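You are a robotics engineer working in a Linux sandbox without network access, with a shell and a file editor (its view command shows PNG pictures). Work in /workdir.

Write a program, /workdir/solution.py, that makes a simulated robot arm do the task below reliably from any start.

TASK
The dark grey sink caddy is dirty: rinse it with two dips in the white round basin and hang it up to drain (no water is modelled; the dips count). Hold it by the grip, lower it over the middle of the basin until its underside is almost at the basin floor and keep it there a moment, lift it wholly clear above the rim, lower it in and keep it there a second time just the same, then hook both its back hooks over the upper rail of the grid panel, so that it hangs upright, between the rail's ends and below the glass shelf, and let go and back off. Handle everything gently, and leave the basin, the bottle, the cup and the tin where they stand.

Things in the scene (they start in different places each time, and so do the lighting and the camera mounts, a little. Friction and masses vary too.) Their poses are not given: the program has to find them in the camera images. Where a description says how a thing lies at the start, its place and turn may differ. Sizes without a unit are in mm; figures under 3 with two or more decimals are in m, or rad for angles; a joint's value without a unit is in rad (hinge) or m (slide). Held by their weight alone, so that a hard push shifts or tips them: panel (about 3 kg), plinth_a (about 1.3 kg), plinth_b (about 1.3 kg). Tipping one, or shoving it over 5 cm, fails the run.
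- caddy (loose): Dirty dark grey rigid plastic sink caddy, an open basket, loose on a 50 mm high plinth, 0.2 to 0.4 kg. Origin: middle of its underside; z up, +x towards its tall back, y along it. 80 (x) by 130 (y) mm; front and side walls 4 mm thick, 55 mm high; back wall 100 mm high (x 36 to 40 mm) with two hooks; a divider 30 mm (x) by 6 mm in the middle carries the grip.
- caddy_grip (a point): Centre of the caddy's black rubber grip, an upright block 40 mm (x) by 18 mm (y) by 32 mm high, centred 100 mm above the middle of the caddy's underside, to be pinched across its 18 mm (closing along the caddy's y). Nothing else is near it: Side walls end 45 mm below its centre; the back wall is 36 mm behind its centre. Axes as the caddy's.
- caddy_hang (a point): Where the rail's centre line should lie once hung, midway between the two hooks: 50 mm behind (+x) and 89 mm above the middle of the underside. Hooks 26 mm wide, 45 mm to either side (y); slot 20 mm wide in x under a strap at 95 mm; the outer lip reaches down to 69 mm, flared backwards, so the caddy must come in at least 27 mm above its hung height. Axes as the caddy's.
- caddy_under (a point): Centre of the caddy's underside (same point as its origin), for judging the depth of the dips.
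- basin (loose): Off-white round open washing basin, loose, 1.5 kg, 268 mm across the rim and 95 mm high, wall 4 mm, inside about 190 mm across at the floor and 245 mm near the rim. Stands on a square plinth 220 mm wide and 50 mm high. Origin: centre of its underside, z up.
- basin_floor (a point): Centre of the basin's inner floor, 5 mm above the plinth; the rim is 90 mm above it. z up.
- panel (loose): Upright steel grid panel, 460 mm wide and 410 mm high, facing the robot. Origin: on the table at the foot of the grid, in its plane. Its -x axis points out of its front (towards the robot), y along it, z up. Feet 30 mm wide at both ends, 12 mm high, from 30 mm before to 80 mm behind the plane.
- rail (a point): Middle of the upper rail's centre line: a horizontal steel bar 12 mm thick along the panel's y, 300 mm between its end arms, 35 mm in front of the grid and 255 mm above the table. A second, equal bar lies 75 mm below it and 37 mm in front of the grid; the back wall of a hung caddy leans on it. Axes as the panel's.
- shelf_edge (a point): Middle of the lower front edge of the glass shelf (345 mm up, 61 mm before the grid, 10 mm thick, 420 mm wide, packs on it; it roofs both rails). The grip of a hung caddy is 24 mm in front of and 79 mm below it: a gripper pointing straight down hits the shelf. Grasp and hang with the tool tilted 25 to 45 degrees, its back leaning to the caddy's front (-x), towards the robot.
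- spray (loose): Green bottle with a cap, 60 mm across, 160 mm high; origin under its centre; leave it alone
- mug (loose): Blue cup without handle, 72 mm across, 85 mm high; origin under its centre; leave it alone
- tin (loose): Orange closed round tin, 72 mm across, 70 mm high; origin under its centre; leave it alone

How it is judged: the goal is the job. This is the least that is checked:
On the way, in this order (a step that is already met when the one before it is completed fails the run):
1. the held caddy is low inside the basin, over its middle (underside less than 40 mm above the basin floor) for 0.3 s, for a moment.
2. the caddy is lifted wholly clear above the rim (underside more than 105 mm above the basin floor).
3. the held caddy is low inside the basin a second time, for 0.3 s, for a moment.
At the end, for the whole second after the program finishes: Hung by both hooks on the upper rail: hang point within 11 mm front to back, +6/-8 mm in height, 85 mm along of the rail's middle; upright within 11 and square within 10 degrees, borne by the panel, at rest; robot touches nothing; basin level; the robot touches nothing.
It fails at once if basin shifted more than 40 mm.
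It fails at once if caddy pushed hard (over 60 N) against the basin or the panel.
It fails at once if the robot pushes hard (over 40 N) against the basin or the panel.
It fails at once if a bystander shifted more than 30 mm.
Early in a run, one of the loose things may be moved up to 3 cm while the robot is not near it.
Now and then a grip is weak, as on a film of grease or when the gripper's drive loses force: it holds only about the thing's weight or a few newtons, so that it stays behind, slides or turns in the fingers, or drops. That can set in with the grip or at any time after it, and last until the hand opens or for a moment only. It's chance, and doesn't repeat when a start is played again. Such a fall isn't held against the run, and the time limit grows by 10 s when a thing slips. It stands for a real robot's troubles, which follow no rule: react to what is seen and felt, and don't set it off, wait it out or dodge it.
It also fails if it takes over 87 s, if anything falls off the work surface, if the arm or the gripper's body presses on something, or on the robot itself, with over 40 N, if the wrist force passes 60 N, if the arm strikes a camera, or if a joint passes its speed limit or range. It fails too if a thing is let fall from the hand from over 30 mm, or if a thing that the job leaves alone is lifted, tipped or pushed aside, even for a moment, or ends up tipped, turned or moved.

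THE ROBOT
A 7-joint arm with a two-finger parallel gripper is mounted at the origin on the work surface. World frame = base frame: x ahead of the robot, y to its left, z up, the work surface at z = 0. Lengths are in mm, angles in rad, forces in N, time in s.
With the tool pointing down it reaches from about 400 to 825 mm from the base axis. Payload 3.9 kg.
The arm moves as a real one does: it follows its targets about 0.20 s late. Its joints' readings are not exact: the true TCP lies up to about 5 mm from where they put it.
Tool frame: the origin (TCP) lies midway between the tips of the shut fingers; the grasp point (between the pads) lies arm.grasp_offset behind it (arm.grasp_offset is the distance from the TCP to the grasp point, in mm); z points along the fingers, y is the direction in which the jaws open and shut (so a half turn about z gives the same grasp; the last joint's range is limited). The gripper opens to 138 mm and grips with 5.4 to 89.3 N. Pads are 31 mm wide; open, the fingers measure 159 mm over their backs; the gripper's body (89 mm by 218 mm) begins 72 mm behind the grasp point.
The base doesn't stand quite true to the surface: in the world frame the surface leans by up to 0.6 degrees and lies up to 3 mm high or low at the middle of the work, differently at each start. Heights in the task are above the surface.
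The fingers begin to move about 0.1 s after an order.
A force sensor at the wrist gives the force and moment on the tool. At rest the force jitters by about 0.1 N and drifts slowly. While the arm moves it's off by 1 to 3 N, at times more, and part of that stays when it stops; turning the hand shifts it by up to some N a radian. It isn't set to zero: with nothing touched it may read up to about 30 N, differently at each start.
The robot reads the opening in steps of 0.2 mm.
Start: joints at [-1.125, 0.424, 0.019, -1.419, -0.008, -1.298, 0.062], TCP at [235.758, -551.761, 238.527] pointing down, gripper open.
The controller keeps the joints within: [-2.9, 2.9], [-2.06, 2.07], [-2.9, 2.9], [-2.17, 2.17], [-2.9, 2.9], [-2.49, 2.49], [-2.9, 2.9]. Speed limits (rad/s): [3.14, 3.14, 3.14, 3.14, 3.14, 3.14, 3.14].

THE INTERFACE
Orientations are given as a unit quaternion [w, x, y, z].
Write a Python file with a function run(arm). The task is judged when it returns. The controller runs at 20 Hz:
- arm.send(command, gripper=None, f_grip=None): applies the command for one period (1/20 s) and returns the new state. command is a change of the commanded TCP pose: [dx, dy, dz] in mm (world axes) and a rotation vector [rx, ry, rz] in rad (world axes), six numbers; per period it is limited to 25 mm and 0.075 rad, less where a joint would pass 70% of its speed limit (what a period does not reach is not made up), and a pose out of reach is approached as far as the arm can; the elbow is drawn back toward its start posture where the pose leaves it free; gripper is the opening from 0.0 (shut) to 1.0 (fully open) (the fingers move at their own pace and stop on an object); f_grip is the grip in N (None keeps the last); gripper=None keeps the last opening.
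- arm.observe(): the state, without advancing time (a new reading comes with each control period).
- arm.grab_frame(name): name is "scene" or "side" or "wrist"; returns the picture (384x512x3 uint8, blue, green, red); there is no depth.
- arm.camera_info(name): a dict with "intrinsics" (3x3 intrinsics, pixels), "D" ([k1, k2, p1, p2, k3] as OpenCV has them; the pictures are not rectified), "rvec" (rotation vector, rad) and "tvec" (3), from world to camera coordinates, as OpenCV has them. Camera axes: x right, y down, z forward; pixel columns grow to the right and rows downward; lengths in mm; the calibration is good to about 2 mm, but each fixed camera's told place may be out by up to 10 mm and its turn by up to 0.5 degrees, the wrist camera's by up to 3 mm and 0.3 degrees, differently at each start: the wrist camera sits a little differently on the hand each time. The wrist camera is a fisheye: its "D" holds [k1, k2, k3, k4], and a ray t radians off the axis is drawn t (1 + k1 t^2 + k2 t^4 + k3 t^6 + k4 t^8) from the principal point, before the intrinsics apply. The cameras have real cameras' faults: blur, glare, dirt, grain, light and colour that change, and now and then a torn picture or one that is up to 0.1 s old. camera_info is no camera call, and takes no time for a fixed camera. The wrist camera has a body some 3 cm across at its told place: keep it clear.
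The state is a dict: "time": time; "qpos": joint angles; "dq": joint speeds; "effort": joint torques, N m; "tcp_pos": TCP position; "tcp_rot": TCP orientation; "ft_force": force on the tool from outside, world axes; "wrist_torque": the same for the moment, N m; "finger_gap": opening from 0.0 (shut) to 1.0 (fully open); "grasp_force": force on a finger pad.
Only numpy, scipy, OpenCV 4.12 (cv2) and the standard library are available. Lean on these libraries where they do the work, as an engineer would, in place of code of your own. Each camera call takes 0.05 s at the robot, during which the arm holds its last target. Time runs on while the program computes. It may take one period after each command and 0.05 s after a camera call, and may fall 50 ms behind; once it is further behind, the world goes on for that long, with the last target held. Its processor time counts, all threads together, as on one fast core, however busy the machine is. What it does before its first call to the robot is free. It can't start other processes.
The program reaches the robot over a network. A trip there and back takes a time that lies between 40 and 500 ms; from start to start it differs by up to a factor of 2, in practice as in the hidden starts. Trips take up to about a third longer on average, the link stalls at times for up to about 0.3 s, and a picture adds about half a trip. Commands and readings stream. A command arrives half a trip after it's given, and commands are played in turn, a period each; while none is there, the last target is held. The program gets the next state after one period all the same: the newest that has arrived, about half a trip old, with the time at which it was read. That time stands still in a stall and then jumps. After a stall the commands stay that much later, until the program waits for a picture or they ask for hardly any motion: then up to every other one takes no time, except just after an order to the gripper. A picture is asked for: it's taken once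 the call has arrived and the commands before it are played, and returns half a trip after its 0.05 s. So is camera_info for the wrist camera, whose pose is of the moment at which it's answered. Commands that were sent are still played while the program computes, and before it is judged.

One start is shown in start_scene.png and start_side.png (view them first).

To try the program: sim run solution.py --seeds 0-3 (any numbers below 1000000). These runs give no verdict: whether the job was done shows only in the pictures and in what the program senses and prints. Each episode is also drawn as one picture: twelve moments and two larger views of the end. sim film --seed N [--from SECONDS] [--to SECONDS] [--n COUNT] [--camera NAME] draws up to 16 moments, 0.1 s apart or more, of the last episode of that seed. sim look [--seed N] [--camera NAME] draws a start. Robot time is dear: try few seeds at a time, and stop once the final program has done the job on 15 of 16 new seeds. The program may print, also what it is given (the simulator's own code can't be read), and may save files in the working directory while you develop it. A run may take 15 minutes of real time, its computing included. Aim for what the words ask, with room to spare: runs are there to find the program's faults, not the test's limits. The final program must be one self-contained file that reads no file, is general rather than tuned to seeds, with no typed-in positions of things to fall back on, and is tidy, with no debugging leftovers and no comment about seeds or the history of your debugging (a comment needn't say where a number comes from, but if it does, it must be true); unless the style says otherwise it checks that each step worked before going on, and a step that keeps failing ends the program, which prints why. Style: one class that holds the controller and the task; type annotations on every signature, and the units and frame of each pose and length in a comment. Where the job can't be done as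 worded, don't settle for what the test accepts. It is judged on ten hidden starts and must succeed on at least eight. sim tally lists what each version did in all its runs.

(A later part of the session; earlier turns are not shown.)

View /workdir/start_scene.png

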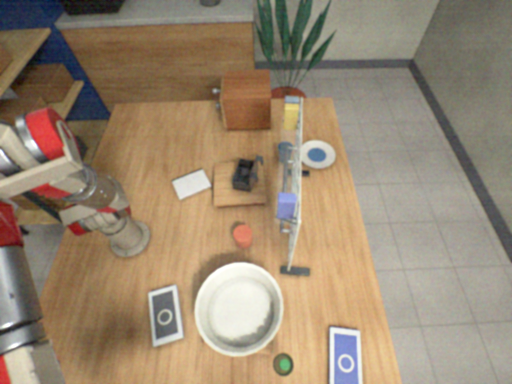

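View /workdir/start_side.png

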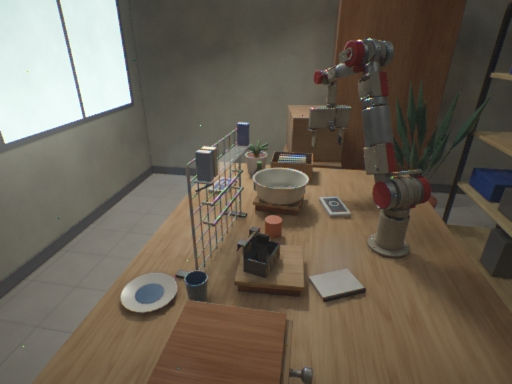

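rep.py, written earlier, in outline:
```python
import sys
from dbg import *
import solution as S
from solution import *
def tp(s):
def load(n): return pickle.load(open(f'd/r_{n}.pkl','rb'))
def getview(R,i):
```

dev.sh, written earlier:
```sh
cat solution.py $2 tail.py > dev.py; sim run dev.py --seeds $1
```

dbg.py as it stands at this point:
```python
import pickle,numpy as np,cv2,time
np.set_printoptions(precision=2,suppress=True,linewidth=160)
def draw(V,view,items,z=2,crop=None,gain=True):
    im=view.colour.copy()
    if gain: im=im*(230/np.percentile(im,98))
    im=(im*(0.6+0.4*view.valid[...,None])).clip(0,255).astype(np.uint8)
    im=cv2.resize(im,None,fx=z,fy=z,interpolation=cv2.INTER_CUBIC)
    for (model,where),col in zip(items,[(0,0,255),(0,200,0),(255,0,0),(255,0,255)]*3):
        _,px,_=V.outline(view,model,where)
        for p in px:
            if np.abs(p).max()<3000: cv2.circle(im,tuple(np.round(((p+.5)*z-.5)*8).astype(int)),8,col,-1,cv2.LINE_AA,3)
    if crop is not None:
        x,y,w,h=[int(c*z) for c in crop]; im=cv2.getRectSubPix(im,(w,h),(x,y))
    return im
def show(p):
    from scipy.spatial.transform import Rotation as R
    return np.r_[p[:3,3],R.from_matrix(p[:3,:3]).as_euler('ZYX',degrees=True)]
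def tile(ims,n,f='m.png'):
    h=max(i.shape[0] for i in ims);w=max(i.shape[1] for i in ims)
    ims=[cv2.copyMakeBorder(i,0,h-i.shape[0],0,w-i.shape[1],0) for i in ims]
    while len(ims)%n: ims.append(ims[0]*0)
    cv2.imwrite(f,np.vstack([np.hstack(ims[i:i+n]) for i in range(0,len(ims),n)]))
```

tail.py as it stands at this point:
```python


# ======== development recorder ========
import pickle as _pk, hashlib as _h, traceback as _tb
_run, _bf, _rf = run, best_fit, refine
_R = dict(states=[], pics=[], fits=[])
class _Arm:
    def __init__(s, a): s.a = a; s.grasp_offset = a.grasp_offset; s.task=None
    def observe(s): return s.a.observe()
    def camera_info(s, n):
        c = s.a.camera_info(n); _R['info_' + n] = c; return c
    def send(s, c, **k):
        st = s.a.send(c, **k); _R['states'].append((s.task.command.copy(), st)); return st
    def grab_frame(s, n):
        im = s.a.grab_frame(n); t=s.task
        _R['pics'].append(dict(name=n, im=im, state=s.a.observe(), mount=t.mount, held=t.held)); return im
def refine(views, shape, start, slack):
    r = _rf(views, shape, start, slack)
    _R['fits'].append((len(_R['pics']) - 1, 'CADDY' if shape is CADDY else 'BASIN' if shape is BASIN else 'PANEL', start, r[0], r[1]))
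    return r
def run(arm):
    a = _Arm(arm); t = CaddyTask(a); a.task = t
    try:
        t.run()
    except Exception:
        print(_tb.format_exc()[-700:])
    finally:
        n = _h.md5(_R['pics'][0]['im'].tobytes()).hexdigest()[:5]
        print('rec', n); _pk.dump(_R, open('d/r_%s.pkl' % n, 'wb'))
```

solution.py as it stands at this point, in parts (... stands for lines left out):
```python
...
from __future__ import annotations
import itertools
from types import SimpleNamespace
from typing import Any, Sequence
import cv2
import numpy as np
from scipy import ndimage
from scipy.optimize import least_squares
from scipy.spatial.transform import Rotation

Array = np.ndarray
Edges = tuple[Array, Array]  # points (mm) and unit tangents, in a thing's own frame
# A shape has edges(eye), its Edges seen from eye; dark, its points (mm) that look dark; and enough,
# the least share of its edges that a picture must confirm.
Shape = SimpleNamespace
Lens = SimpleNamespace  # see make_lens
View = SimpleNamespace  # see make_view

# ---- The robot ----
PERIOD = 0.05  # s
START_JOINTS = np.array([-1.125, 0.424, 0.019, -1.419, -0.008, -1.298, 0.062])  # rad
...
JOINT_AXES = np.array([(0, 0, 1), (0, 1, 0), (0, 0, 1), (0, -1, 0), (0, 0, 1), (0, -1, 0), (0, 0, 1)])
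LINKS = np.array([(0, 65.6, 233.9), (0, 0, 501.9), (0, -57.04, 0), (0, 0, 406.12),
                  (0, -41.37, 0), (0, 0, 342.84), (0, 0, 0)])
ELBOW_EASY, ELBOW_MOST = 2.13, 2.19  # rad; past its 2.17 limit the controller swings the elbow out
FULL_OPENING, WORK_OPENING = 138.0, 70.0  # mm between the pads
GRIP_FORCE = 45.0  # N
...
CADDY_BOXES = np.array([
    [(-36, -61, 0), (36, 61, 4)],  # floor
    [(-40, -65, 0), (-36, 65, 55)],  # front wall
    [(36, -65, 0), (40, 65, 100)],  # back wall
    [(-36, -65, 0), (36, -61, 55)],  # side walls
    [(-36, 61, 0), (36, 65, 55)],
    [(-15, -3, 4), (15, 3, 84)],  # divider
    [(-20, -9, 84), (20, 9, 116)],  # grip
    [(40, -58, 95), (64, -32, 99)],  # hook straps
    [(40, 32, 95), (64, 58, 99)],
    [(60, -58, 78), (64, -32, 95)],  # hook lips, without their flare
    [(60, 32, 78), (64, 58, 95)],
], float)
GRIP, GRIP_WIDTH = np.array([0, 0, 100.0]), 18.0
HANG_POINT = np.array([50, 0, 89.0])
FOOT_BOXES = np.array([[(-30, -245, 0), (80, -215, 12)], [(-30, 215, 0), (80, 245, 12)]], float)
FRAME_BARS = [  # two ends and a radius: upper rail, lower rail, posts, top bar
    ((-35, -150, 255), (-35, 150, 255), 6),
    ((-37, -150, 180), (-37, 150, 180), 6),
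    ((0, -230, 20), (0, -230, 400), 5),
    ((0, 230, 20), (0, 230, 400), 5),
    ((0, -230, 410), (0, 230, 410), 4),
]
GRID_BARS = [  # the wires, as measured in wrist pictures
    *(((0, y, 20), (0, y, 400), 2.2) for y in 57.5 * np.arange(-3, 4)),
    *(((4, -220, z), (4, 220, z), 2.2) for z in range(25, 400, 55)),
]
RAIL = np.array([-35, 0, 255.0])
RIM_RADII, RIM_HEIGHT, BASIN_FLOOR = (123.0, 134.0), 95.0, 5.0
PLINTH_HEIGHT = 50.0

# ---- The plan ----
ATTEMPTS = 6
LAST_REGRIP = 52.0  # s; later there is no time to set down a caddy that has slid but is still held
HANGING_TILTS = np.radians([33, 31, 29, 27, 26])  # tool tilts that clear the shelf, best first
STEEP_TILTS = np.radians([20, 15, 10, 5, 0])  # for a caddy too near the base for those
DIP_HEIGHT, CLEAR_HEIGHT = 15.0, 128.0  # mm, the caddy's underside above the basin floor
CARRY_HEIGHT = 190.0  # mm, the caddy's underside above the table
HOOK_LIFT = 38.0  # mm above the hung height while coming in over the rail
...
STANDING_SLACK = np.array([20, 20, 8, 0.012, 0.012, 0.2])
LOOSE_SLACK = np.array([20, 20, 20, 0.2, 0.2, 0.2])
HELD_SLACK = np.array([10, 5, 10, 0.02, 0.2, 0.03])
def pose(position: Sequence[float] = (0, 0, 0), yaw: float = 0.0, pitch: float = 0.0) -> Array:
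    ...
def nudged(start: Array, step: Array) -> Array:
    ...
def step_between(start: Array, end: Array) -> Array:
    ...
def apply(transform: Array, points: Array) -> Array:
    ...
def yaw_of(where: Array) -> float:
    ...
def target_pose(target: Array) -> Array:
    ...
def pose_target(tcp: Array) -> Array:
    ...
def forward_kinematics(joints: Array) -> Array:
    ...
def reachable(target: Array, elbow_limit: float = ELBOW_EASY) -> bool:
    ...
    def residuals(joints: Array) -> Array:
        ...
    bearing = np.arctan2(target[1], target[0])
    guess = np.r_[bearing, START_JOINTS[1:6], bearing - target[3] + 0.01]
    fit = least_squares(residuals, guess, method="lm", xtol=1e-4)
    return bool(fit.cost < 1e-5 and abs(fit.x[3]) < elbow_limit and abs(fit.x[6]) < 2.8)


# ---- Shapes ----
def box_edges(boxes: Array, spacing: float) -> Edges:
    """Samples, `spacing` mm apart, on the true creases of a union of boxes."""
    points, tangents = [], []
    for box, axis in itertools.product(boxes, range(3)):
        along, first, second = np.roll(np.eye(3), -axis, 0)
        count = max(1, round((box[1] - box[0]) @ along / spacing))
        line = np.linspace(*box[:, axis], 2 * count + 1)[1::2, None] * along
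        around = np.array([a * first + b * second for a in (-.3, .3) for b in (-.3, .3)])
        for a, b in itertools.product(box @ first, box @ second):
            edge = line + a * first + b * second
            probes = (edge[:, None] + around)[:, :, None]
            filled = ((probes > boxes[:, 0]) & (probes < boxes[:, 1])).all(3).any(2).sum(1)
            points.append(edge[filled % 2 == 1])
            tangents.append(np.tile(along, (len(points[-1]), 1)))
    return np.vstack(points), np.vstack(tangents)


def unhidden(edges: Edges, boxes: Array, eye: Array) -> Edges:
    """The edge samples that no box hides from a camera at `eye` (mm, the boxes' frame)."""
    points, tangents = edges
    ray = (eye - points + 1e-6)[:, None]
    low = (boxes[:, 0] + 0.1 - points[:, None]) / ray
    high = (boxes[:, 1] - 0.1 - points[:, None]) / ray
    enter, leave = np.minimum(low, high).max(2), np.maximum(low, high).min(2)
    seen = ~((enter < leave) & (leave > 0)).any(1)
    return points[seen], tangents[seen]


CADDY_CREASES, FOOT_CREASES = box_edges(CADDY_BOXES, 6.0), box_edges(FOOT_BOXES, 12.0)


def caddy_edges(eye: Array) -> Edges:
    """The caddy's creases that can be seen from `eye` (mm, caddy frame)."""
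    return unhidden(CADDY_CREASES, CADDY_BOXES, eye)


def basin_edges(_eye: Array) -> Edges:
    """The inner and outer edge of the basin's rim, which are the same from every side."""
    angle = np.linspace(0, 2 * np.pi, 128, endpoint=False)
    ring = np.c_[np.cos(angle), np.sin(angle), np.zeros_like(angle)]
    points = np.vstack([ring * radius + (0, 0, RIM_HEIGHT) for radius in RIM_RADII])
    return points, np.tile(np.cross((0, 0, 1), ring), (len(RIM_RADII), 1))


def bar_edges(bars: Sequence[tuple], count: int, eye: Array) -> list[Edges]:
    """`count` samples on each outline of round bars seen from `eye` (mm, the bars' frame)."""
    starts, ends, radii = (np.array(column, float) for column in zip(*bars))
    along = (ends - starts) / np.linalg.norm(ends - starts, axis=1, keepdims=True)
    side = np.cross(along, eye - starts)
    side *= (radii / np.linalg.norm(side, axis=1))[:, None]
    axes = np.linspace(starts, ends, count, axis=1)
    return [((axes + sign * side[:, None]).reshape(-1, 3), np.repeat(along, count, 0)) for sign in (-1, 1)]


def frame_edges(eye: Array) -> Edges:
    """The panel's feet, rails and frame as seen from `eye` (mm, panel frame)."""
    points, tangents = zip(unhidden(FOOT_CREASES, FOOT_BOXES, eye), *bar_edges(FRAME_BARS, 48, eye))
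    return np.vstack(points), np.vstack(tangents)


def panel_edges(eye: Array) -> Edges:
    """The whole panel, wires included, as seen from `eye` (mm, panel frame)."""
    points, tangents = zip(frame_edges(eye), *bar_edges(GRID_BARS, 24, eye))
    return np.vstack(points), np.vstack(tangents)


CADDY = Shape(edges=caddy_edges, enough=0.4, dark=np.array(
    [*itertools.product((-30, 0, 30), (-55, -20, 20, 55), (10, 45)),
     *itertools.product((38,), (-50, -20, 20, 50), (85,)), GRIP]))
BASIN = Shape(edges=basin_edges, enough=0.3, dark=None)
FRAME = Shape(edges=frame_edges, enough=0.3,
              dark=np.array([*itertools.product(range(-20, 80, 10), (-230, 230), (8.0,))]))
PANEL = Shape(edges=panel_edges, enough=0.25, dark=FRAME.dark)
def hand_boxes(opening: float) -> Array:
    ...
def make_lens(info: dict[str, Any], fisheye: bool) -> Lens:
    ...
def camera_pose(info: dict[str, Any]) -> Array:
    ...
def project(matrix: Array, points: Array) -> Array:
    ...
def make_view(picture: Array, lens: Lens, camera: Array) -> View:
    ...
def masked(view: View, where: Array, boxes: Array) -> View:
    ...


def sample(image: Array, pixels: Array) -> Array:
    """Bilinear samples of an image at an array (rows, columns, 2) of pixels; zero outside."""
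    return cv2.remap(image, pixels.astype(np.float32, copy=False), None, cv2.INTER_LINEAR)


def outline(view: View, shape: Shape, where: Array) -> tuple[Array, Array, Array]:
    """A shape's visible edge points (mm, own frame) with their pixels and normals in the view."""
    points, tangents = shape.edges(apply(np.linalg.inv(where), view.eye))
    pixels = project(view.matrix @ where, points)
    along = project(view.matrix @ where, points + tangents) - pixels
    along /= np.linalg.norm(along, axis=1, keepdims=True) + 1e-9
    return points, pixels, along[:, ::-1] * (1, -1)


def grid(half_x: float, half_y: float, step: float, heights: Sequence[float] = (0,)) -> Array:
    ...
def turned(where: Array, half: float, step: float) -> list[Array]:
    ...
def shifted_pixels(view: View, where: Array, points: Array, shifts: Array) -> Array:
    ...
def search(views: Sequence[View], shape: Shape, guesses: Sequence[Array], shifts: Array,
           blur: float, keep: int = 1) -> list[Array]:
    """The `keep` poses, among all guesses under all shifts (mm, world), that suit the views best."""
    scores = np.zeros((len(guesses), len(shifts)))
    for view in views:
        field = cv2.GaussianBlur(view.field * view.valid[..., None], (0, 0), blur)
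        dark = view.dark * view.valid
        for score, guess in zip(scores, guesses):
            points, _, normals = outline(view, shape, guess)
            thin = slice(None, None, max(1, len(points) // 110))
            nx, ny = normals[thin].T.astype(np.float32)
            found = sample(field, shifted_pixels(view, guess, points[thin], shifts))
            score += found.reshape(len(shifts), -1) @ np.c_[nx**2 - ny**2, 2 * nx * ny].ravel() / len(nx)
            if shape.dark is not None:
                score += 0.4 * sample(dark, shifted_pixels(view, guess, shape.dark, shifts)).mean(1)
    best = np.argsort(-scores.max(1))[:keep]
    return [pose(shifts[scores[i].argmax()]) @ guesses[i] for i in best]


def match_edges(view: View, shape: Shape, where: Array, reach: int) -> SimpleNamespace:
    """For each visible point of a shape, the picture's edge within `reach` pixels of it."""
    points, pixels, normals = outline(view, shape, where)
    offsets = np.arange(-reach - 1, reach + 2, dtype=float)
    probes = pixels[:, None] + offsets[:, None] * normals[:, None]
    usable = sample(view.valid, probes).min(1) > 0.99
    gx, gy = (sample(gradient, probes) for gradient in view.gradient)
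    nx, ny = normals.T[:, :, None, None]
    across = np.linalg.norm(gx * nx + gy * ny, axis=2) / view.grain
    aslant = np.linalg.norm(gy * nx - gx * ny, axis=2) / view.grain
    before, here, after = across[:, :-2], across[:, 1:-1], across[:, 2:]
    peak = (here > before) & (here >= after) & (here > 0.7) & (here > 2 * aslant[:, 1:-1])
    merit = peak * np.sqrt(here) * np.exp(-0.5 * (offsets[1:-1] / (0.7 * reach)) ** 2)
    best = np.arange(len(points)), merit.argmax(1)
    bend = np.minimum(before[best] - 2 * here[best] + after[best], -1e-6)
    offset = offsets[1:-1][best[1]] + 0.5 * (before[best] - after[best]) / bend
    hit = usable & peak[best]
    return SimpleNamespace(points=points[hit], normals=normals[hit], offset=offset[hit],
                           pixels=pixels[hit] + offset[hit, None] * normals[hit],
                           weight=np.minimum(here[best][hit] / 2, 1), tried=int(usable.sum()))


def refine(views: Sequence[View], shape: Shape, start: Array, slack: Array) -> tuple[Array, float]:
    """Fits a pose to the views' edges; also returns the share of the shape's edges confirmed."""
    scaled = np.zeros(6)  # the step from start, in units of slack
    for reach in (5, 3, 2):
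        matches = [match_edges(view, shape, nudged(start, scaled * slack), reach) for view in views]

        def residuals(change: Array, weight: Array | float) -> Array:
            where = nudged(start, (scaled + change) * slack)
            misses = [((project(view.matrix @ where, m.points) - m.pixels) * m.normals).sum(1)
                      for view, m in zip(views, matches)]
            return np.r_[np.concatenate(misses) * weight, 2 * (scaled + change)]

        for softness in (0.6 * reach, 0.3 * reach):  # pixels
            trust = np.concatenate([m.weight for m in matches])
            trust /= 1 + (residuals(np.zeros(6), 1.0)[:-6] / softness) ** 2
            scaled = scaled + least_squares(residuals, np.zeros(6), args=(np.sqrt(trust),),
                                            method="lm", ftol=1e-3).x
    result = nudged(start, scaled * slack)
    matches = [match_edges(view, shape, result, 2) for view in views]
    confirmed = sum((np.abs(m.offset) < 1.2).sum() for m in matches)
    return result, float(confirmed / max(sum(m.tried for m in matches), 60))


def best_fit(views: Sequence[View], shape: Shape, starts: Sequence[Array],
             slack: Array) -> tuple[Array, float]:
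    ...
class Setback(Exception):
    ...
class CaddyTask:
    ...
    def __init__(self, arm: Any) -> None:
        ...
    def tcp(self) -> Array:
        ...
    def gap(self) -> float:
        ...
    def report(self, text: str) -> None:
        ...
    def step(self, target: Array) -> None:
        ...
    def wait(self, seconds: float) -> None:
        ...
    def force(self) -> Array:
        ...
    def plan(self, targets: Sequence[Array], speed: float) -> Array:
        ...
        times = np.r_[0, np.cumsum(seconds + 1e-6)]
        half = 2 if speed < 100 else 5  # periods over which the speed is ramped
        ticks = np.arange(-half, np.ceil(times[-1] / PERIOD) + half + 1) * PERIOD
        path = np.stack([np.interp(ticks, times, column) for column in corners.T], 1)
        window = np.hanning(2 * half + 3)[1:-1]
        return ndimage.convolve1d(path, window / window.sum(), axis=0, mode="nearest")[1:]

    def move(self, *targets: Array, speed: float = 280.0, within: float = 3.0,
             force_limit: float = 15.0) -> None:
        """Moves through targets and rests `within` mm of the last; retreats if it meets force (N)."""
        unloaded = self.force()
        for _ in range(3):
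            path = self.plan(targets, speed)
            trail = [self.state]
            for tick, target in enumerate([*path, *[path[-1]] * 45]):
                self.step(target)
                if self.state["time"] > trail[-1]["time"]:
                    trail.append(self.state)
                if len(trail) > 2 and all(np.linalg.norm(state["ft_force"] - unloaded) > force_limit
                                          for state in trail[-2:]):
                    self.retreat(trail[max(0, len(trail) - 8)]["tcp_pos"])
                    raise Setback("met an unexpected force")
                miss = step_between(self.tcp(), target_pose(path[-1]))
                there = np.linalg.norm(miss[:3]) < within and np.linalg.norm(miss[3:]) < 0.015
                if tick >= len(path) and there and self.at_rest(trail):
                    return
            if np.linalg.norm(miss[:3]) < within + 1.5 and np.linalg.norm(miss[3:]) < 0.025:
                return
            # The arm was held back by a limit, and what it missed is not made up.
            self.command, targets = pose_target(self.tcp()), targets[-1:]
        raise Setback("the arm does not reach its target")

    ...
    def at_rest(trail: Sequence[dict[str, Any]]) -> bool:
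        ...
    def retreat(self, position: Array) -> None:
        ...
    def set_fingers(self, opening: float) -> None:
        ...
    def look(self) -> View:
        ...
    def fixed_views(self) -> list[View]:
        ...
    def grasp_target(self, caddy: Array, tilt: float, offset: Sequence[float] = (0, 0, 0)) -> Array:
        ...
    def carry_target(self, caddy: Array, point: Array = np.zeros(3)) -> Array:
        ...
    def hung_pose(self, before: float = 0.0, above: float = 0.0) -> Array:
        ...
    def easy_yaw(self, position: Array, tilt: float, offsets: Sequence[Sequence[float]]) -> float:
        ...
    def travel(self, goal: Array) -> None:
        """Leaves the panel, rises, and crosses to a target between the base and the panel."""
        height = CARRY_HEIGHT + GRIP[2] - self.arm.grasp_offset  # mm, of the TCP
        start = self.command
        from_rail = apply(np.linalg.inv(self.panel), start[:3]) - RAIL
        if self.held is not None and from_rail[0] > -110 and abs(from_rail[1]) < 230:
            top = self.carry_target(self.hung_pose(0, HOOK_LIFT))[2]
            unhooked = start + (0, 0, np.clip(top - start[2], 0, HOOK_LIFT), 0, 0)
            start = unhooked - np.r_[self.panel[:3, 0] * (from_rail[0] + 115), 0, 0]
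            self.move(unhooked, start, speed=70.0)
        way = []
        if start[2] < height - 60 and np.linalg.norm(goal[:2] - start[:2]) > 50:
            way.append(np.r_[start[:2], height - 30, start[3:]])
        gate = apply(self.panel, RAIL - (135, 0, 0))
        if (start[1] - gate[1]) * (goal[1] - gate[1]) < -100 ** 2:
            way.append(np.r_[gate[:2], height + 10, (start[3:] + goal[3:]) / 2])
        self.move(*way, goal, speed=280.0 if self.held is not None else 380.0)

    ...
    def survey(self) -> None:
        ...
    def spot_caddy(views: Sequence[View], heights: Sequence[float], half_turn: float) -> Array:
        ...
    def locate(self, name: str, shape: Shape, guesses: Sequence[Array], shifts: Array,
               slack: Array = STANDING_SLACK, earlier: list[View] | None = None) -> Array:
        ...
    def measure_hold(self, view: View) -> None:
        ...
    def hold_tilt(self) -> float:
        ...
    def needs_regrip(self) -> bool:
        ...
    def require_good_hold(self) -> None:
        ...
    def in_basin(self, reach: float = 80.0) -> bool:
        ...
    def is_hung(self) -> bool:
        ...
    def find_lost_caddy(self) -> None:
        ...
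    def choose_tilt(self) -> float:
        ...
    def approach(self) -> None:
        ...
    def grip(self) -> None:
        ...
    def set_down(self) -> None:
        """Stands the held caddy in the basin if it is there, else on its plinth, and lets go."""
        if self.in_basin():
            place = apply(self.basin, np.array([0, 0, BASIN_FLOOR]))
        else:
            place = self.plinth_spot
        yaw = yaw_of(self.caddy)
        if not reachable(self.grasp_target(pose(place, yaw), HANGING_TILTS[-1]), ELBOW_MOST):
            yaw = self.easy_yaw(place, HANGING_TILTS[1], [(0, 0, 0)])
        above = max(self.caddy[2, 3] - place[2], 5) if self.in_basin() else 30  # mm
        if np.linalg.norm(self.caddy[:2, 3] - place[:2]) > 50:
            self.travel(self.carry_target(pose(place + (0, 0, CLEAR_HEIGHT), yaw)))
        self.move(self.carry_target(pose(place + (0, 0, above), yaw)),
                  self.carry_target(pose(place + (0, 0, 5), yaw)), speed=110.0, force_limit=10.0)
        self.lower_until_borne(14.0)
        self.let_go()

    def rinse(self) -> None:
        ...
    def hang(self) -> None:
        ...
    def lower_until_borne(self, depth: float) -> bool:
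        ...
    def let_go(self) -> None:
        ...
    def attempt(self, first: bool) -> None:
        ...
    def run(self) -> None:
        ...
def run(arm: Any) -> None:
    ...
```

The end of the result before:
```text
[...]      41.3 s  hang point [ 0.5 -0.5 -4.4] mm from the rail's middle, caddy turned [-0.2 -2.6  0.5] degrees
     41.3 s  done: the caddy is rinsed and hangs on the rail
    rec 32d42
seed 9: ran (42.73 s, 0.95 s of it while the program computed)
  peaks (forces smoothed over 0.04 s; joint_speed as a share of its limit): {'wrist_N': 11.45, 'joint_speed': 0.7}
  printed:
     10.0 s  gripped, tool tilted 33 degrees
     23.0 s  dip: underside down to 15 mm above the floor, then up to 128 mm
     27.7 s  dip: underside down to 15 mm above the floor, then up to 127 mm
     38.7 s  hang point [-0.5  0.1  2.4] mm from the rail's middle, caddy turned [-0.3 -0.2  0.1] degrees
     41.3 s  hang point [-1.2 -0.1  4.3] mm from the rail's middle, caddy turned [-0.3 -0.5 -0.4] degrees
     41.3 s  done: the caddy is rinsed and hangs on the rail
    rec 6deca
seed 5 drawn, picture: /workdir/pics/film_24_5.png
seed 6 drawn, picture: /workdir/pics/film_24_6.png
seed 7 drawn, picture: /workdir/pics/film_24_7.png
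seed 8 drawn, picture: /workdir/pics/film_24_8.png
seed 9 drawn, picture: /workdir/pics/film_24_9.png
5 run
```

```bash
cd /workdir; cat > an.py <<'E'
from rep import *
import sys
for n in sys.argv[1:]:
    R=load(n);print('==',n)
    dq=np.array([np.abs(s['dq']) for c,s in R['states']]);i=dq.max(1).argmax();c,s=R['states'][i]
    print('max dq',dq[i],'t',s['time'],c,s['qpos'],'min q4',min(s['qpos'][3] for c,s in R['states']).round(2))
    for i,p in enumerate(R['pics']):
        F=[f for f in R['fits'] if f[0]==i and f[1]=='PANEL']
        if F: b=max(F[:-1],key=lambda f:f[4]);print(i,round(p['state']['time'],1),'single',show(b[3]@pose(RAIL)),round(b[4],2),'joint',show(F[-1][3]@pose(RAIL)),round(F[-1][4],2))
    p=R['pics'][-2];print('contact',apply(tp(p['state'])@p['held'],HANG_POINT),'final',apply(bests(R,len(R['pics'])-1)['CADDY'][0],HANG_POINT))
    f=np.array([s['ft_force'] for c,s in R['states']]);t=np.array([s['time'] for c,s in R['states']]);d=np.linalg.norm(f-ndimage.median_filter(f,(61,1)),axis=1);print('force peaks',[(round(t[i],1),round(d[i],1)) for i in np.argsort(-d)[:4]])
E
python3 an.py 92e9b 21d51 cdc49 b6b83 70f03 1f4ca 32d42 6deca; python3 rep.py 32d42 11 12 13 14 >/dev/null
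```

View /workdir/m.png

```text
== 92e9b
max dq [0.54 0.19 0.32 0.27 0.68 0.   1.27] t 14.525 [500.64 -93.74 288.07  -0.01   0.45] [ 0.76 -0.01 -0.61 -1.95 -0.11 -0.77  0.24] min q4 -2.16
11 32.1 single [660.18 -42.24 253.75   3.55   0.82  -0.2 ] 0.64 joint [661.35 -43.64 252.41   3.66   1.02  -0.04] 0.67
12 34.4 single [662.57 -45.67 249.42   3.56   0.9   -0.16] 0.49 joint [661.33 -44.98 252.22   3.77   0.92   0.1 ] 0.61
13 36.2 single [661.66 -48.47 249.03   3.95   1.06   0.27] 0.43 joint [661.36 -45.99 251.83   3.83   0.95   0.19] 0.52
contact [662.06 -46.06 251.26] final [657.58 -46.13 252.15]
force peaks [(np.float64(40.5), np.float64(7.9)), (np.float64(40.9), np.float64(7.2)), (np.float64(40.4), np.float64(7.1)), (np.float64(41.0), np.float64(6.9))]
== 21d51
max dq [0.37 0.12 0.33 0.01 0.37 0.01 1.01] t 11.0333 [ 495.6  -116.4   269.56   -0.1     0.45] [-0.44 -0.02 -0.04 -2.01  0.21 -0.74 -0.45] min q4 -2.15
11 29.6 single [694.52  -2.09 253.65  -2.19   0.13   0.02] 0.58 joint [696.57  -1.32 250.69  -1.97   0.22   0.33] 0.68
12 31.6 single [697.72  -2.8  250.64  -2.09   0.12   0.29] 0.58 joint [697.71  -2.47 249.57  -1.99   0.39   0.48] 0.58
13 33.2 single [697.76  -6.53 249.7   -1.74   0.44   0.97] 0.45 joint [698.15  -5.48 248.92  -1.7    0.57   0.95] 0.5
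contact [698.73  -5.3  249.47] final [694.65  -6.42 252.87]
force peaks [(np.float64(37.4), np.float64(10.7)), (np.float64(37.5), np.float64(10.6)), (np.float64(37.9), np.float64(10.3)), (np.float64(38.0), np.float64(10.2))]
== cdc49
max dq [0.63 0.29 0.1  0.23 0.93 0.09 1.88] t 11.2833 [552.01 -61.98 275.68  -0.1    0.57] [-0.3   0.06  0.   -1.95  0.26 -0.58 -0.43] min q4 -2.09
11 28.4 single [708.63   0.17 254.39   3.48   0.41  -0.36] 0.53 joint [708.71   0.54 255.78   3.25   0.61  -0.15] 0.65
12 30.4 single [708.08  -3.91 255.7    3.54   0.72   0.4 ] 0.47 joint [707.77  -2.68 256.55   3.54   0.42   0.33] 0.5
13 31.9 single [708.2   -4.61 255.61   3.35   0.88   0.43] 0.47 joint [708.12  -4.11 256.     3.57   0.58   0.52] 0.47
contact [709.13  -4.1  252.36] final [708.7   -3.68 252.45]
force peaks [(np.float64(37.3), np.float64(11.2)), (np.float64(37.5), np.float64(11.1)), (np.float64(37.3), np.float64(11.1)), (np.float64(37.3), np.float64(11.1))]
== b6b83
max dq [0.4  0.23 0.47 0.19 0.6  0.15 1.66] t 27.5917 [501.71 -11.92 289.45   0.01   0.5 ] [-0.31 -0.07  0.06 -2.    0.23 -0.74 -0.43] min q4 -2.1
11 29.2 single [623.11  19.14 250.98   0.76   0.57   0.37] 0.62 joint [623.23  19.21 250.81   0.77   0.66   0.45] 0.62
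12 30.7 single [620.42  21.64 251.71   0.88  -0.14   0.19] 0.44 joint [621.64  20.45 250.78   0.83  -0.04   0.16] 0.43
13 32.0 single [622.46  23.98 250.72   0.43  -0.01  -0.02] 0.41 joint [623.13  23.52 250.98   0.32   0.39  -0.22] 0.49
contact [622.39  23.64 251.25] final [618.25  23.75 252.76]
force peaks [(np.float64(36.3), np.float64(8.8)), (np.float64(36.2), np.float64(8.6)), (np.float64(36.2), np.float64(7.7)), (np.float64(36.1), np.float64(6.6))]
== 70f03
max dq [0.51 0.26 0.26 0.12 0.68 0.41 1.76] t 26.9833 [537.38  80.32 292.65   0.05   0.58] [ 0.82  0.05 -0.31 -1.97 -0.48 -0.69  0.92] min q4 -2.07
11 29.1 single [698.81  84.61 256.07   1.89   0.59   0.35] 0.58 joint [699.08  84.49 256.65   2.02   0.85   0.16] 0.61
12 31.2 single [698.89  80.24 257.68   2.33   1.13   0.41] 0.52 joint [698.98  81.36 257.41   2.36   1.04   0.45] 0.51
13 32.8 single [698.74  80.11 257.44   2.19   1.24   0.44] 0.46 joint [698.65  80.32 257.78   2.34   1.08   0.53] 0.49
contact [698.08  80.44 254.51] final [697.25  80.48 255.7 ]
force peaks [(np.float64(27.2), np.float64(7.1)), (np.float64(37.6), np.float64(7.0)), (np.float64(37.7), np.float64(6.7)), (np.float64(38.1), np.float64(6.7))]
== 1f4ca
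max dq [0.07 0.16 0.99 0.16 0.91 0.31 2.21] t 29.5917 [513.01   1.05 292.11  -0.11   0.54] [-0.41 -0.14  0.25 -2.06  0.24 -0.71 -0.37] min q4 -2.11
11 33.2 single [636.71 -25.73 253.37  -3.56  -0.06   0.34] 0.7 joint [636.77 -25.75 253.27  -3.55  -0.06   0.34] 0.7
12 35.0 single [637.03 -25.35 253.24  -3.46   0.12   0.36] 0.63 joint [636.87 -25.56 253.24  -3.51   0.01   0.32] 0.65
13 36.7 single [636.69 -25.52 253.24  -3.53   0.04   0.36] 0.57 joint [636.76 -25.55 253.28  -3.52   0.01   0.34] 0.62
contact [636.33 -25.62 253.8 ] final [633.41 -25.73 253.48]
force peaks [(np.float64(40.9), np.float64(9.7)), (np.float64(40.8), np.float64(9.2)), (np.float64(40.9), np.float64(8.5)), (np.float64(40.8), np.float64(7.0))]
== 32d42
max dq [0.45 0.   0.62 0.14 1.13 0.19 2.2 ] t 25.525 [519.36 -38.51 291.67   0.07   0.57] [ 0.8  -0.05 -0.53 -2.05 -0.35 -0.64  0.57] min q4 -2.11
11 30.1 single [665.76 -30.67 257.81   5.61   0.27  -0.  ] 0.54 joint [665.95 -27.98 257.47   5.22   0.35  -0.35] 0.58
12 32.0 single [667.51 -30.26 255.87   5.68   0.76  -0.02] 0.49 joint [666.1  -28.16 257.31   5.4    0.41  -0.23] 0.54
13 33.4 single [665.73 -29.96 256.81   5.38   0.49  -0.28] 0.48 joint [665.78 -28.08 257.36   5.27   0.38  -0.35] 0.51
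contact [664.72 -28.1  251.39] final [666.29 -28.54 253.01]
force peaks [(np.float64(11.4), np.float64(7.8)), (np.float64(11.6), np.float64(6.8)), (np.float64(38.9), np.float64(6.3)), (np.float64(38.8), np.float64(6.2))]
== 6deca
max dq [0.52 0.01 0.5  0.13 1.08 0.38 2.  ] t 14.0167 [ 441.57 -210.27  286.83    0.1     0.58] [ 0.37 -0.02 -0.64 -1.97  0.21 -0.66 -0.39] min q4 -2.04
11 30.9 single [697.8  -65.22 253.5   -2.8    0.41  -0.17] 0.68 joint [697.78 -65.04 253.6   -2.79   0.47  -0.18] 0.68
12 33.0 single [698.53 -68.4  250.53  -2.47   0.85   0.22] 0.52 joint [699.07 -66.33 250.7   -2.77   0.74  -0.01] 0.53
13 34.5 single [698.78 -68.85 249.84  -2.63   0.94   0.16] 0.45 joint [699.31 -67.56 249.36  -2.66   1.01   0.16] 0.44
contact [698.78 -67.41 251.74] final [698.07 -67.6  253.66]
force peaks [(np.float64(38.3), np.float64(11.8)), (np.float64(38.2), np.float64(10.4)), (np.float64(38.2), np.float64(9.5)), (np.float64(38.1), np.float64(8.0))]
```

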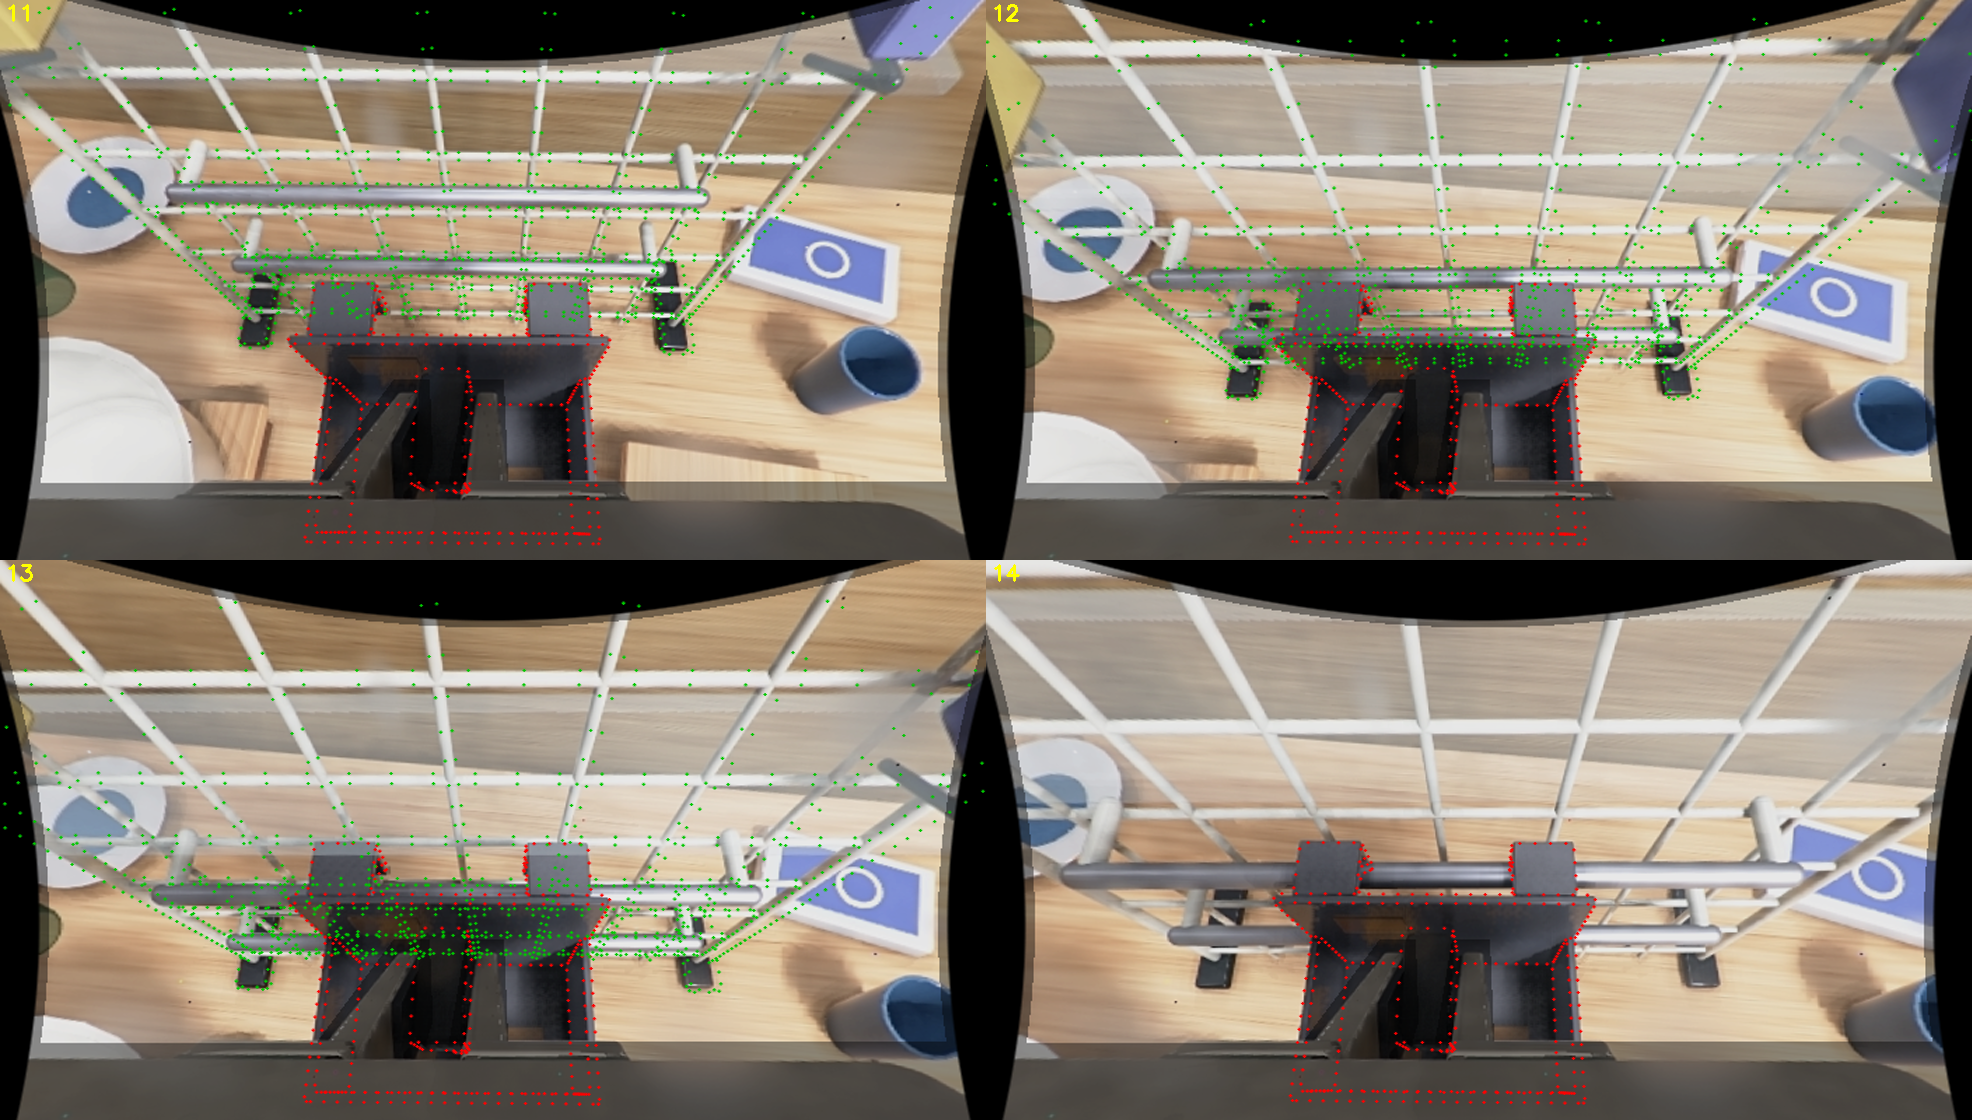

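```bash
cd /workdir; cp solution.py v1.py; python3 - <<'E'
s=open('solution.py').read()
def rp(a,b,n=1):
    global s
    assert s.count(a)==n,(a,s.count(a))
    s=s.replace(a,b)
rp("Edges = tuple[Array, Array]  # points (mm) and unit tangents, in a thing's own frame\n",
"""# Edge samples, in a thing's own frame, as an array (sample, 3, xyz): a point (mm), a point 1 mm
# further along the edge, and its twin: the point opposite on a round bar, else the point itself.
Edges = np.ndarray
""")
rp('''def box_edges(''','''def edge_samples(points: Array, tangents: Array, to_twins: Array | float = 0.0) -> Edges:
    """Edge samples from points (mm), unit tangents and the offsets (mm) to their twins."""
    return np.stack([points, points + tangents, points + to_twins], -2).reshape(-1, 3, 3)


def box_edges(''')
rp("    points, tangents = [], []\n","    samples = []\n")
rp('''            points.append(edge[filled % 2 == 1])
            tangents.append(np.tile(along, (len(points[-1]), 1)))
    return np.vstack(points), np.vstack(tangents)''','''            samples.append(edge_samples(edge[filled % 2 == 1], along))
    return np.vstack(samples)''')
rp("    points, tangents = edges\n","    points = edges[:, 0]\n")
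rp('''    seen = ~((enter < leave) & (leave > 0)).any(1)
    return points[seen], tangents[seen]''','''    return edges[~((enter < leave) & (leave > 0)).any(1)]''')
rp('''    points = np.vstack([ring * radius + (0, 0, RIM_HEIGHT) for radius in RIM_RADII])
    return points, np.tile(np.cross((0, 0, 1), ring), (len(RIM_RADII), 1))''','''    return np.vstack([edge_samples(ring * radius + (0, 0, RIM_HEIGHT), np.cross((0, 0, 1), ring))
                      for radius in RIM_RADII])''')
rp("eye: Array) -> list[Edges]:","eye: Array) -> Edges:")
rp('''    axes = np.linspace(starts, ends, count, axis=1)
    return [((axes + sign * side[:, None]).reshape(-1, 3), np.repeat(along, count, 0)) for sign in (-1, 1)]''','''    axes = np.linspace(starts, ends, count, axis=1)
    return np.vstack([edge_samples(axes + out[:, None], along[:, None], -2 * out[:, None])
                      for out in (side, -side)])''')
rp('''    points, tangents = zip(unhidden(FOOT_CREASES, FOOT_BOXES, eye), *bar_edges(FRAME_BARS, 48, eye))
    return np.vstack(points), np.vstack(tangents)''','''    return np.vstack([unhidden(FOOT_CREASES, FOOT_BOXES, eye), bar_edges(FRAME_BARS, 48, eye)])''')
rp('''    points, tangents = zip(frame_edges(eye), *bar_edges(GRID_BARS, 24, eye))
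    return np.vstack(points), np.vstack(tangents)''','''    return np.vstack([frame_edges(eye), bar_edges(GRID_BARS, 24, eye)])''')
a=s.index("def outline(");b=s.index("def grid(")
s=s[:a]+'''def outline(view: View, shape: Shape, where: Array) -> tuple[Array, Array, Array, Array]:
    """A shape's visible edge points (mm, own frame), their pixels, normals and twins' pixels."""
    edges = shape.edges(apply(np.linalg.inv(where), view.eye))
    pixels, further, twins = (project(view.matrix @ where, edges[:, i]) for i in range(3))
    along = further - pixels
    along /= np.linalg.norm(along, axis=1, keepdims=True) + 1e-9
    return edges[:, 0], pixels, along[:, ::-1] * (1, -1), twins


'''+s[b:]
rp("points, _, normals = outline","points, _, normals, _ = outline")
a=s.index("def match_edges(");b=s.index("    best = np.arange(len(points))")
s=s[:a]+'''def edge_strength(view: View, probes: Array, normals: Array) -> Array:
    """The picture's gradient, in units of its grain, along each row of probes (pixels).

    Only gradients that point roughly along the row's normal count.
    """
    gx, gy = (sample(gradient, probes) for gradient in view.gradient)
    nx, ny = normals.T[:, :, None, None].astype(np.float32)
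    across = np.linalg.norm(gx * nx + gy * ny, axis=2)
    aslant = np.linalg.norm(gy * nx - gx * ny, axis=2)
    return across * (across > 2 * aslant) / view.grain


def match_edges(view: View, shape: Shape, where: Array, reach: int) -> SimpleNamespace:
    """For each visible point of a shape, the picture's edge within `reach` pixels of it.

    An edge is preferred if the point's twin finds one at the same offset, so that one side of a
    thin bar is not taken for the other.
    """
    points, pixels, normals, twins = outline(view, shape, where)
    offsets = np.arange(-reach - 1, reach + 2, dtype=float)
    ladder = offsets[:, None] * normals[:, None]
    usable = sample(view.valid, pixels[:, None] + ladder).min(1) > 0.99
    own, twin = (edge_strength(view, start[:, None] + ladder, normals) for start in (pixels, twins))
    before, here, after = own[:, :-2], own[:, 1:-1], own[:, 2:]
    peak = (here > before) & (here >= after) & (here > 0.7)
    nearness = np.exp(-0.5 * (offsets[1:-1] / (0.7 * reach)) ** 2)
    merit = peak * np.sqrt(np.minimum(here, twin[:, 1:-1]) + 0.01) * nearness
'''+s[b:]
rp("weight=np.minimum(here[best][hit] / 2, 1)","weight=(np.minimum(here, twin[:, 1:-1])[best][hit] / 2).clip(0.1, 1)")
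rp("for reach in (5, 3, 2):","for reach in (7, 5, 3, 2):")
rp("speed=280.0 if self.held is not None else 380.0","speed=210.0 if self.held is not None else 300.0")
rp("speed: float = 280.0","speed: float = 200.0")
open('solution.py','w').write(s)
E
sed -i 's/_,px,_=V.outline/_,px,_,_=V.outline/' dbg.py
cat > ev3.py <<'E'
from rep import *
import sys
N='92e9b 21d51 cdc49 b6b83 70f03 1f4ca 32d42 6deca'.split()
D=[]
for n in N:
    R=load(n);I=sorted({f[0] for f in R['fits'] if f[1]=='PANEL'})
    p=R['pics'][-2]
    D.append(([masked(getview(R,i),bests(R,i)['CADDY'][0],CADDY_BOXES) for i in I],bests(R,I[0])['PANEL'][0],apply(tp(p['state'])@p['held'],HANG_POINT)))
def ev(verbose=False):
    out=[]
    for W,p0,c in D:
        p=pose(p0[:3,3]*(1,1,0)+(7,-8,0),yaw_of(p0)+.01);row=[]
        for k,v in enumerate(W):
            st=search([v],FRAME,turned(p,8,1),grid(48,60,3),2.5,3) if k==0 else [p]
            p,q=best_fit([v],PANEL,st,STANDING_SLACK);s1=apply(p,RAIL)-c;p,q2=refine(W[:k+1],PANEL,p,STANDING_SLACK);row.append(np.r_[s1,q,apply(p,RAIL)-c,q2])
        if verbose: print(np.array(row)[:,:4].ravel(),'|',row[-1][4:])
        out.append(row)
    out=np.array(out);print('single sd',out[:,:,:3].std(1).mean(0),'q',out[:,:,3].mean().round(3),'joint mean',out[:,-1,4:].mean(0),'sd',out[:,-1,4:].std(0))
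t=time.time();ev(True);print(time.time()-t)
if len(sys.argv)>1:
  for r,vx,hx,hz in [(2.2,0,0,25),(2.2,0,2,25),(2.2,0,2,27),(2.2,2,2,25),(2.2,4,4,25),(2.2,0,0,30),(2.2,0,4,27),(2.5,0,4,25),(1.9,0,4,25)]:
    S.GRID_BARS[:]=[*(((vx, y, 20), (vx, y, 400), r) for y in 57.5 * np.arange(-3, 4)),*(((hx, -220, z), (hx, 220, z), r) for z in range(hz, 400, 55))]
    print(r,vx,hx,hz,end=' ');ev()
E
python3 ev3.py 1
```

```text
[-0.68  2.05  1.12  0.71 -0.68  0.88  0.43  0.63 -1.05 -0.2   0.87  0.53] | [-0.96  0.63  1.27  0.59]
[-2.13  4.11  1.2   0.71 -0.85  2.6   0.66  0.64 -1.23  3.    2.07  0.56] | [-1.02  2.97  0.1   0.6 ]
[-0.33  4.67  3.27  0.7  -0.01  4.56  1.23  0.63 -0.42  4.07  2.05  0.59] | [-0.48  4.39  2.94  0.6 ]
[ 0.58 -4.57 -0.04  0.64  0.77 -4.47  0.64  0.63  0.65 -4.42  1.35  0.5 ] | [ 0.78 -4.39  0.11  0.59]
[1.05 4.08 2.28 0.62 1.48 3.78 2.   0.62 1.   4.17 2.39 0.53] | [1.21 4.02 2.3  0.6 ]
[ 0.42 -0.14 -0.35  0.71  0.73  0.32  0.49  0.66  0.36  0.19 -0.12  0.6 ] | [0.54 0.14 0.12 0.67]
[3.78 0.75 3.22 0.63 3.81 2.68 2.4  0.61 3.57 1.86 1.93 0.59] | [3.6  1.82 2.78 0.56]
[-1.19  2.56  2.14  0.7  -1.67  3.25  1.51  0.62 -1.83  2.81  1.86  0.51] | [-1.4   3.02  1.99  0.58]
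single sd [0.22 0.41 0.45] q 0.62 joint mean [0.28 1.57 1.45 0.6 ] sd [1.53 2.66 1.14 0.03]
2.213806629180908
2.2 0 0 25 single sd [0.26 0.43 1.35] q 0.567 joint mean [0.2  1.53 4.35 0.54] sd [1.5  2.72 2.35 0.03]
2.2 0 2 25 single sd [0.19 0.42 0.67] q 0.61 joint mean [0.1  1.5  3.02 0.58] sd [1.47 2.72 1.31 0.03]
2.2 0 2 27 single sd [0.18 0.41 0.39] q 0.661 joint mean [0.2  1.54 1.81 0.63] sd [1.52 2.71 0.91 0.02]
2.2 2 2 25 single sd [0.28 0.4  0.98] q 0.599 joint mean [-1.01  1.54  4.53  0.56] sd [1.47 2.65 1.14 0.01]
2.2 4 4 25 single sd [0.92 0.43 1.19] q 0.549 joint mean [-1.51  1.73  3.79  0.53] sd [1.8  2.56 0.91 0.02]
2.2 0 0 30 single sd [0.18 0.41 0.41] q 0.681 joint mean [0.3  1.54 1.31 0.65] sd [1.57 2.71 0.58 0.02]
2.2 0 4 27 single sd [0.29 0.42 0.54] q 0.615 joint mean [0.51 1.59 0.21 0.58] sd [1.57 2.65 0.79 0.02]
2.5 0 4 25 single sd [0.26 0.4  0.46] q 0.619 joint mean [0.31 1.58 1.41 0.59] sd [1.58 2.67 1.02 0.03]
1.9 0 4 25 single sd [0.2  0.4  0.51] q 0.615 joint mean [0.25 1.59 1.47 0.59] sd [1.52 2.66 1.12 0.04]
```

```bash
cd /workdir; python3 - <<'E'
s=open('ev3.py').read()
a=s.index("t=time.time();ev(True)")
s=s[:a]+'''for z0,dz in [(30,55),(30,54.29),(31,55),(29,55),(35,53.57),(32,54.5),(40,53)]:
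    S.GRID_BARS[:]=[*(((0, y, 20), (0, y, 400), 2.2) for y in 57.5 * np.arange(-3, 4)),*(((0, -220, z), (0, 220, z), 2.2) for z in z0+dz*np.arange(7))]
    print(z0,dz,end=' ');ev()
'''
open('ev4.py','w').write(s)
E
python3 ev4.py
```

```text
30 55 single sd [0.18 0.41 0.41] q 0.681 joint mean [0.3  1.54 1.31 0.65] sd [1.57 2.71 0.58 0.02]
30 54.29 single sd [0.19 0.41 0.99] q 0.602 joint mean [0.2  1.51 3.44 0.57] sd [1.49 2.71 1.51 0.03]
31 55 single sd [0.2  0.41 0.43] q 0.679 joint mean [0.45 1.55 0.43 0.65] sd [1.58 2.71 0.51 0.02]
29 55 single sd [0.19 0.42 0.38] q 0.673 joint mean [0.18 1.52 2.11 0.64] sd [1.54 2.71 0.68 0.02]
35 53.57 single sd [0.26 0.41 0.8 ] q 0.626 joint mean [0.3  1.53 2.   0.59] sd [1.5  2.7  1.09 0.03]
32 54.5 single sd [0.19 0.41 0.45] q 0.675 joint mean [0.3  1.55 1.56 0.65] sd [1.55 2.72 0.69 0.02]
40 53 single sd [0.47 0.44 0.69] q 0.586 joint mean [0.53 1.61 0.48 0.56] sd [1.62 2.64 0.87 0.03]
```

```bash
cd /workdir; python3 - <<'E'
s=open('solution.py').read()
def rp(a,b,n=1):
    global s
    assert s.count(a)==n,(a,s.count(a))
    s=s.replace(a,b)
rp("((4, -220, z), (4, 220, z), 2.2) for z in range(25, 400, 55)","((0, -220, z), (0, 220, z), 2.2) for z in range(30, 400, 55)")
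rp("[path[-1]] * 45]","[path[-1]] * 36]")
rp('''        self.lower_until_borne(14.0)
''','''        if not self.lower_until_borne(16.0):
            raise Setback("felt nothing under the caddy")
''')
open('solution.py','w').write(s)
t=open('tail.py').read()
t=t.replace('''        st = s.a.send(c, **k);''','''        t=s.task
        if not hasattr(s,'n') and t.held is not None and TRIG(t): s.n=TICKS; t.report('INJECT at %s'%t.caddy[:3,3].round())
        if getattr(s,'n',0)>0: s.n-=1; k['gripper']=OPEN/138
        st = s.a.send(c, **k);''').replace("_R = dict(","if 'TRIG' not in globals(): TRIG=lambda t:False\n_R = dict(")
open('tail.py','w').write(t)
E
echo 'TRIG=lambda t: t.dips==0 and abs(t.caddy[1,3])<190 and t.caddy[2,3]>100;TICKS=6;OPEN=21' > ia.py
echo 'TRIG=lambda t: t.dips==1;TICKS=6;OPEN=21' > ib.py
echo 'TRIG=lambda t: t.dips==2 and np.linalg.norm(t.caddy[:3,3]-t.hung_pose(45,38)[:3,3])<15;TICKS=6;OPEN=21' > ic.py
sh dev.sh 10 ia.py; sh dev.sh 11 ib.py; sh dev.sh 3 ic.py
```

```text
seed 10: stopped at 43.25 s: the force at the wrist passed 60 N (43.25 s, 6.14 s of it while the program computed)
  peaks (forces smoothed over 0.04 s; joint_speed as a share of its limit): {'wrist_N': 63.37, 'joint_speed': 0.52}
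  printed:
      9.3 s  gripped, tool tilted 33 degrees
     12.5 s  INJECT at [ 556. -188.  175.]
     13.2 s  setback: the caddy has left the fingers
     19.9 s  setback: cannot make out the caddy
     30.8 s  setback: cannot make out the caddy
     39.0 s  setback: met an unexpected force
    rec 44c86
seed 10 drawn, picture: /workdir/pics/film_25_10.png
1 run
seed 11: ran (72.28 s, 8.17 s of it while the program computed)
  peaks (forces smoothed over 0.04 s; joint_speed as a share of its limit): {'wrist_N': 4.4, 'joint_speed': 0.69}
  printed:
      9.1 s  gripped, tool tilted 33 degrees
     23.0 s  dip: underside down to 14 mm above the floor, then up to 128 mm
     23.0 s  INJECT at [419. 260. 173.]
     23.6 s  setback: the caddy has left the fingers
     32.3 s  setback: cannot make out the caddy
     43.7 s  setback: cannot make out the caddy
     49.1 s  setback: cannot make out the caddy
     59.0 s  setback: cannot make out the caddy
     70.7 s  setback: cannot make out the caddy
     70.7 s  giving up after 6 attempts, for the reason above
    rec b4d70
seed 11 drawn, picture: /workdir/pics/film_26_11.png
1 run
seed 3: stopped at 43.30 s: the force at the wrist passed 60 N (43.3 s, 3.96 s of it while the program computed)
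  peaks (forces smoothed over 0.04 s; joint_speed as a share of its limit): {'wrist_N': 61.15, 'joint_speed': 0.54}
  printed:
      9.7 s  gripped, tool tilted 31 degrees
     21.9 s  dip: underside down to 15 mm above the floor, then up to 128 mm
     26.4 s  dip: underside down to 15 mm above the floor, then up to 127 mm
     30.3 s  INJECT at [585. -14. 203.]
     31.2 s  setback: the caddy has left the fingers
     33.0 s  hang point [ -51.3  145.8 -164.7] mm from the rail's middle, caddy turned [ 0.   0.  86.5] degrees
     38.5 s  setback: cannot make out the caddy
     40.8 s  hang point [ -18.4  134.2 -164.7] mm from the rail's middle, caddy turned [ 0.   0.  96.5] degrees
    rec f2916
seed 3 drawn, picture: /workdir/pics/film_27_3.png
1 run
```

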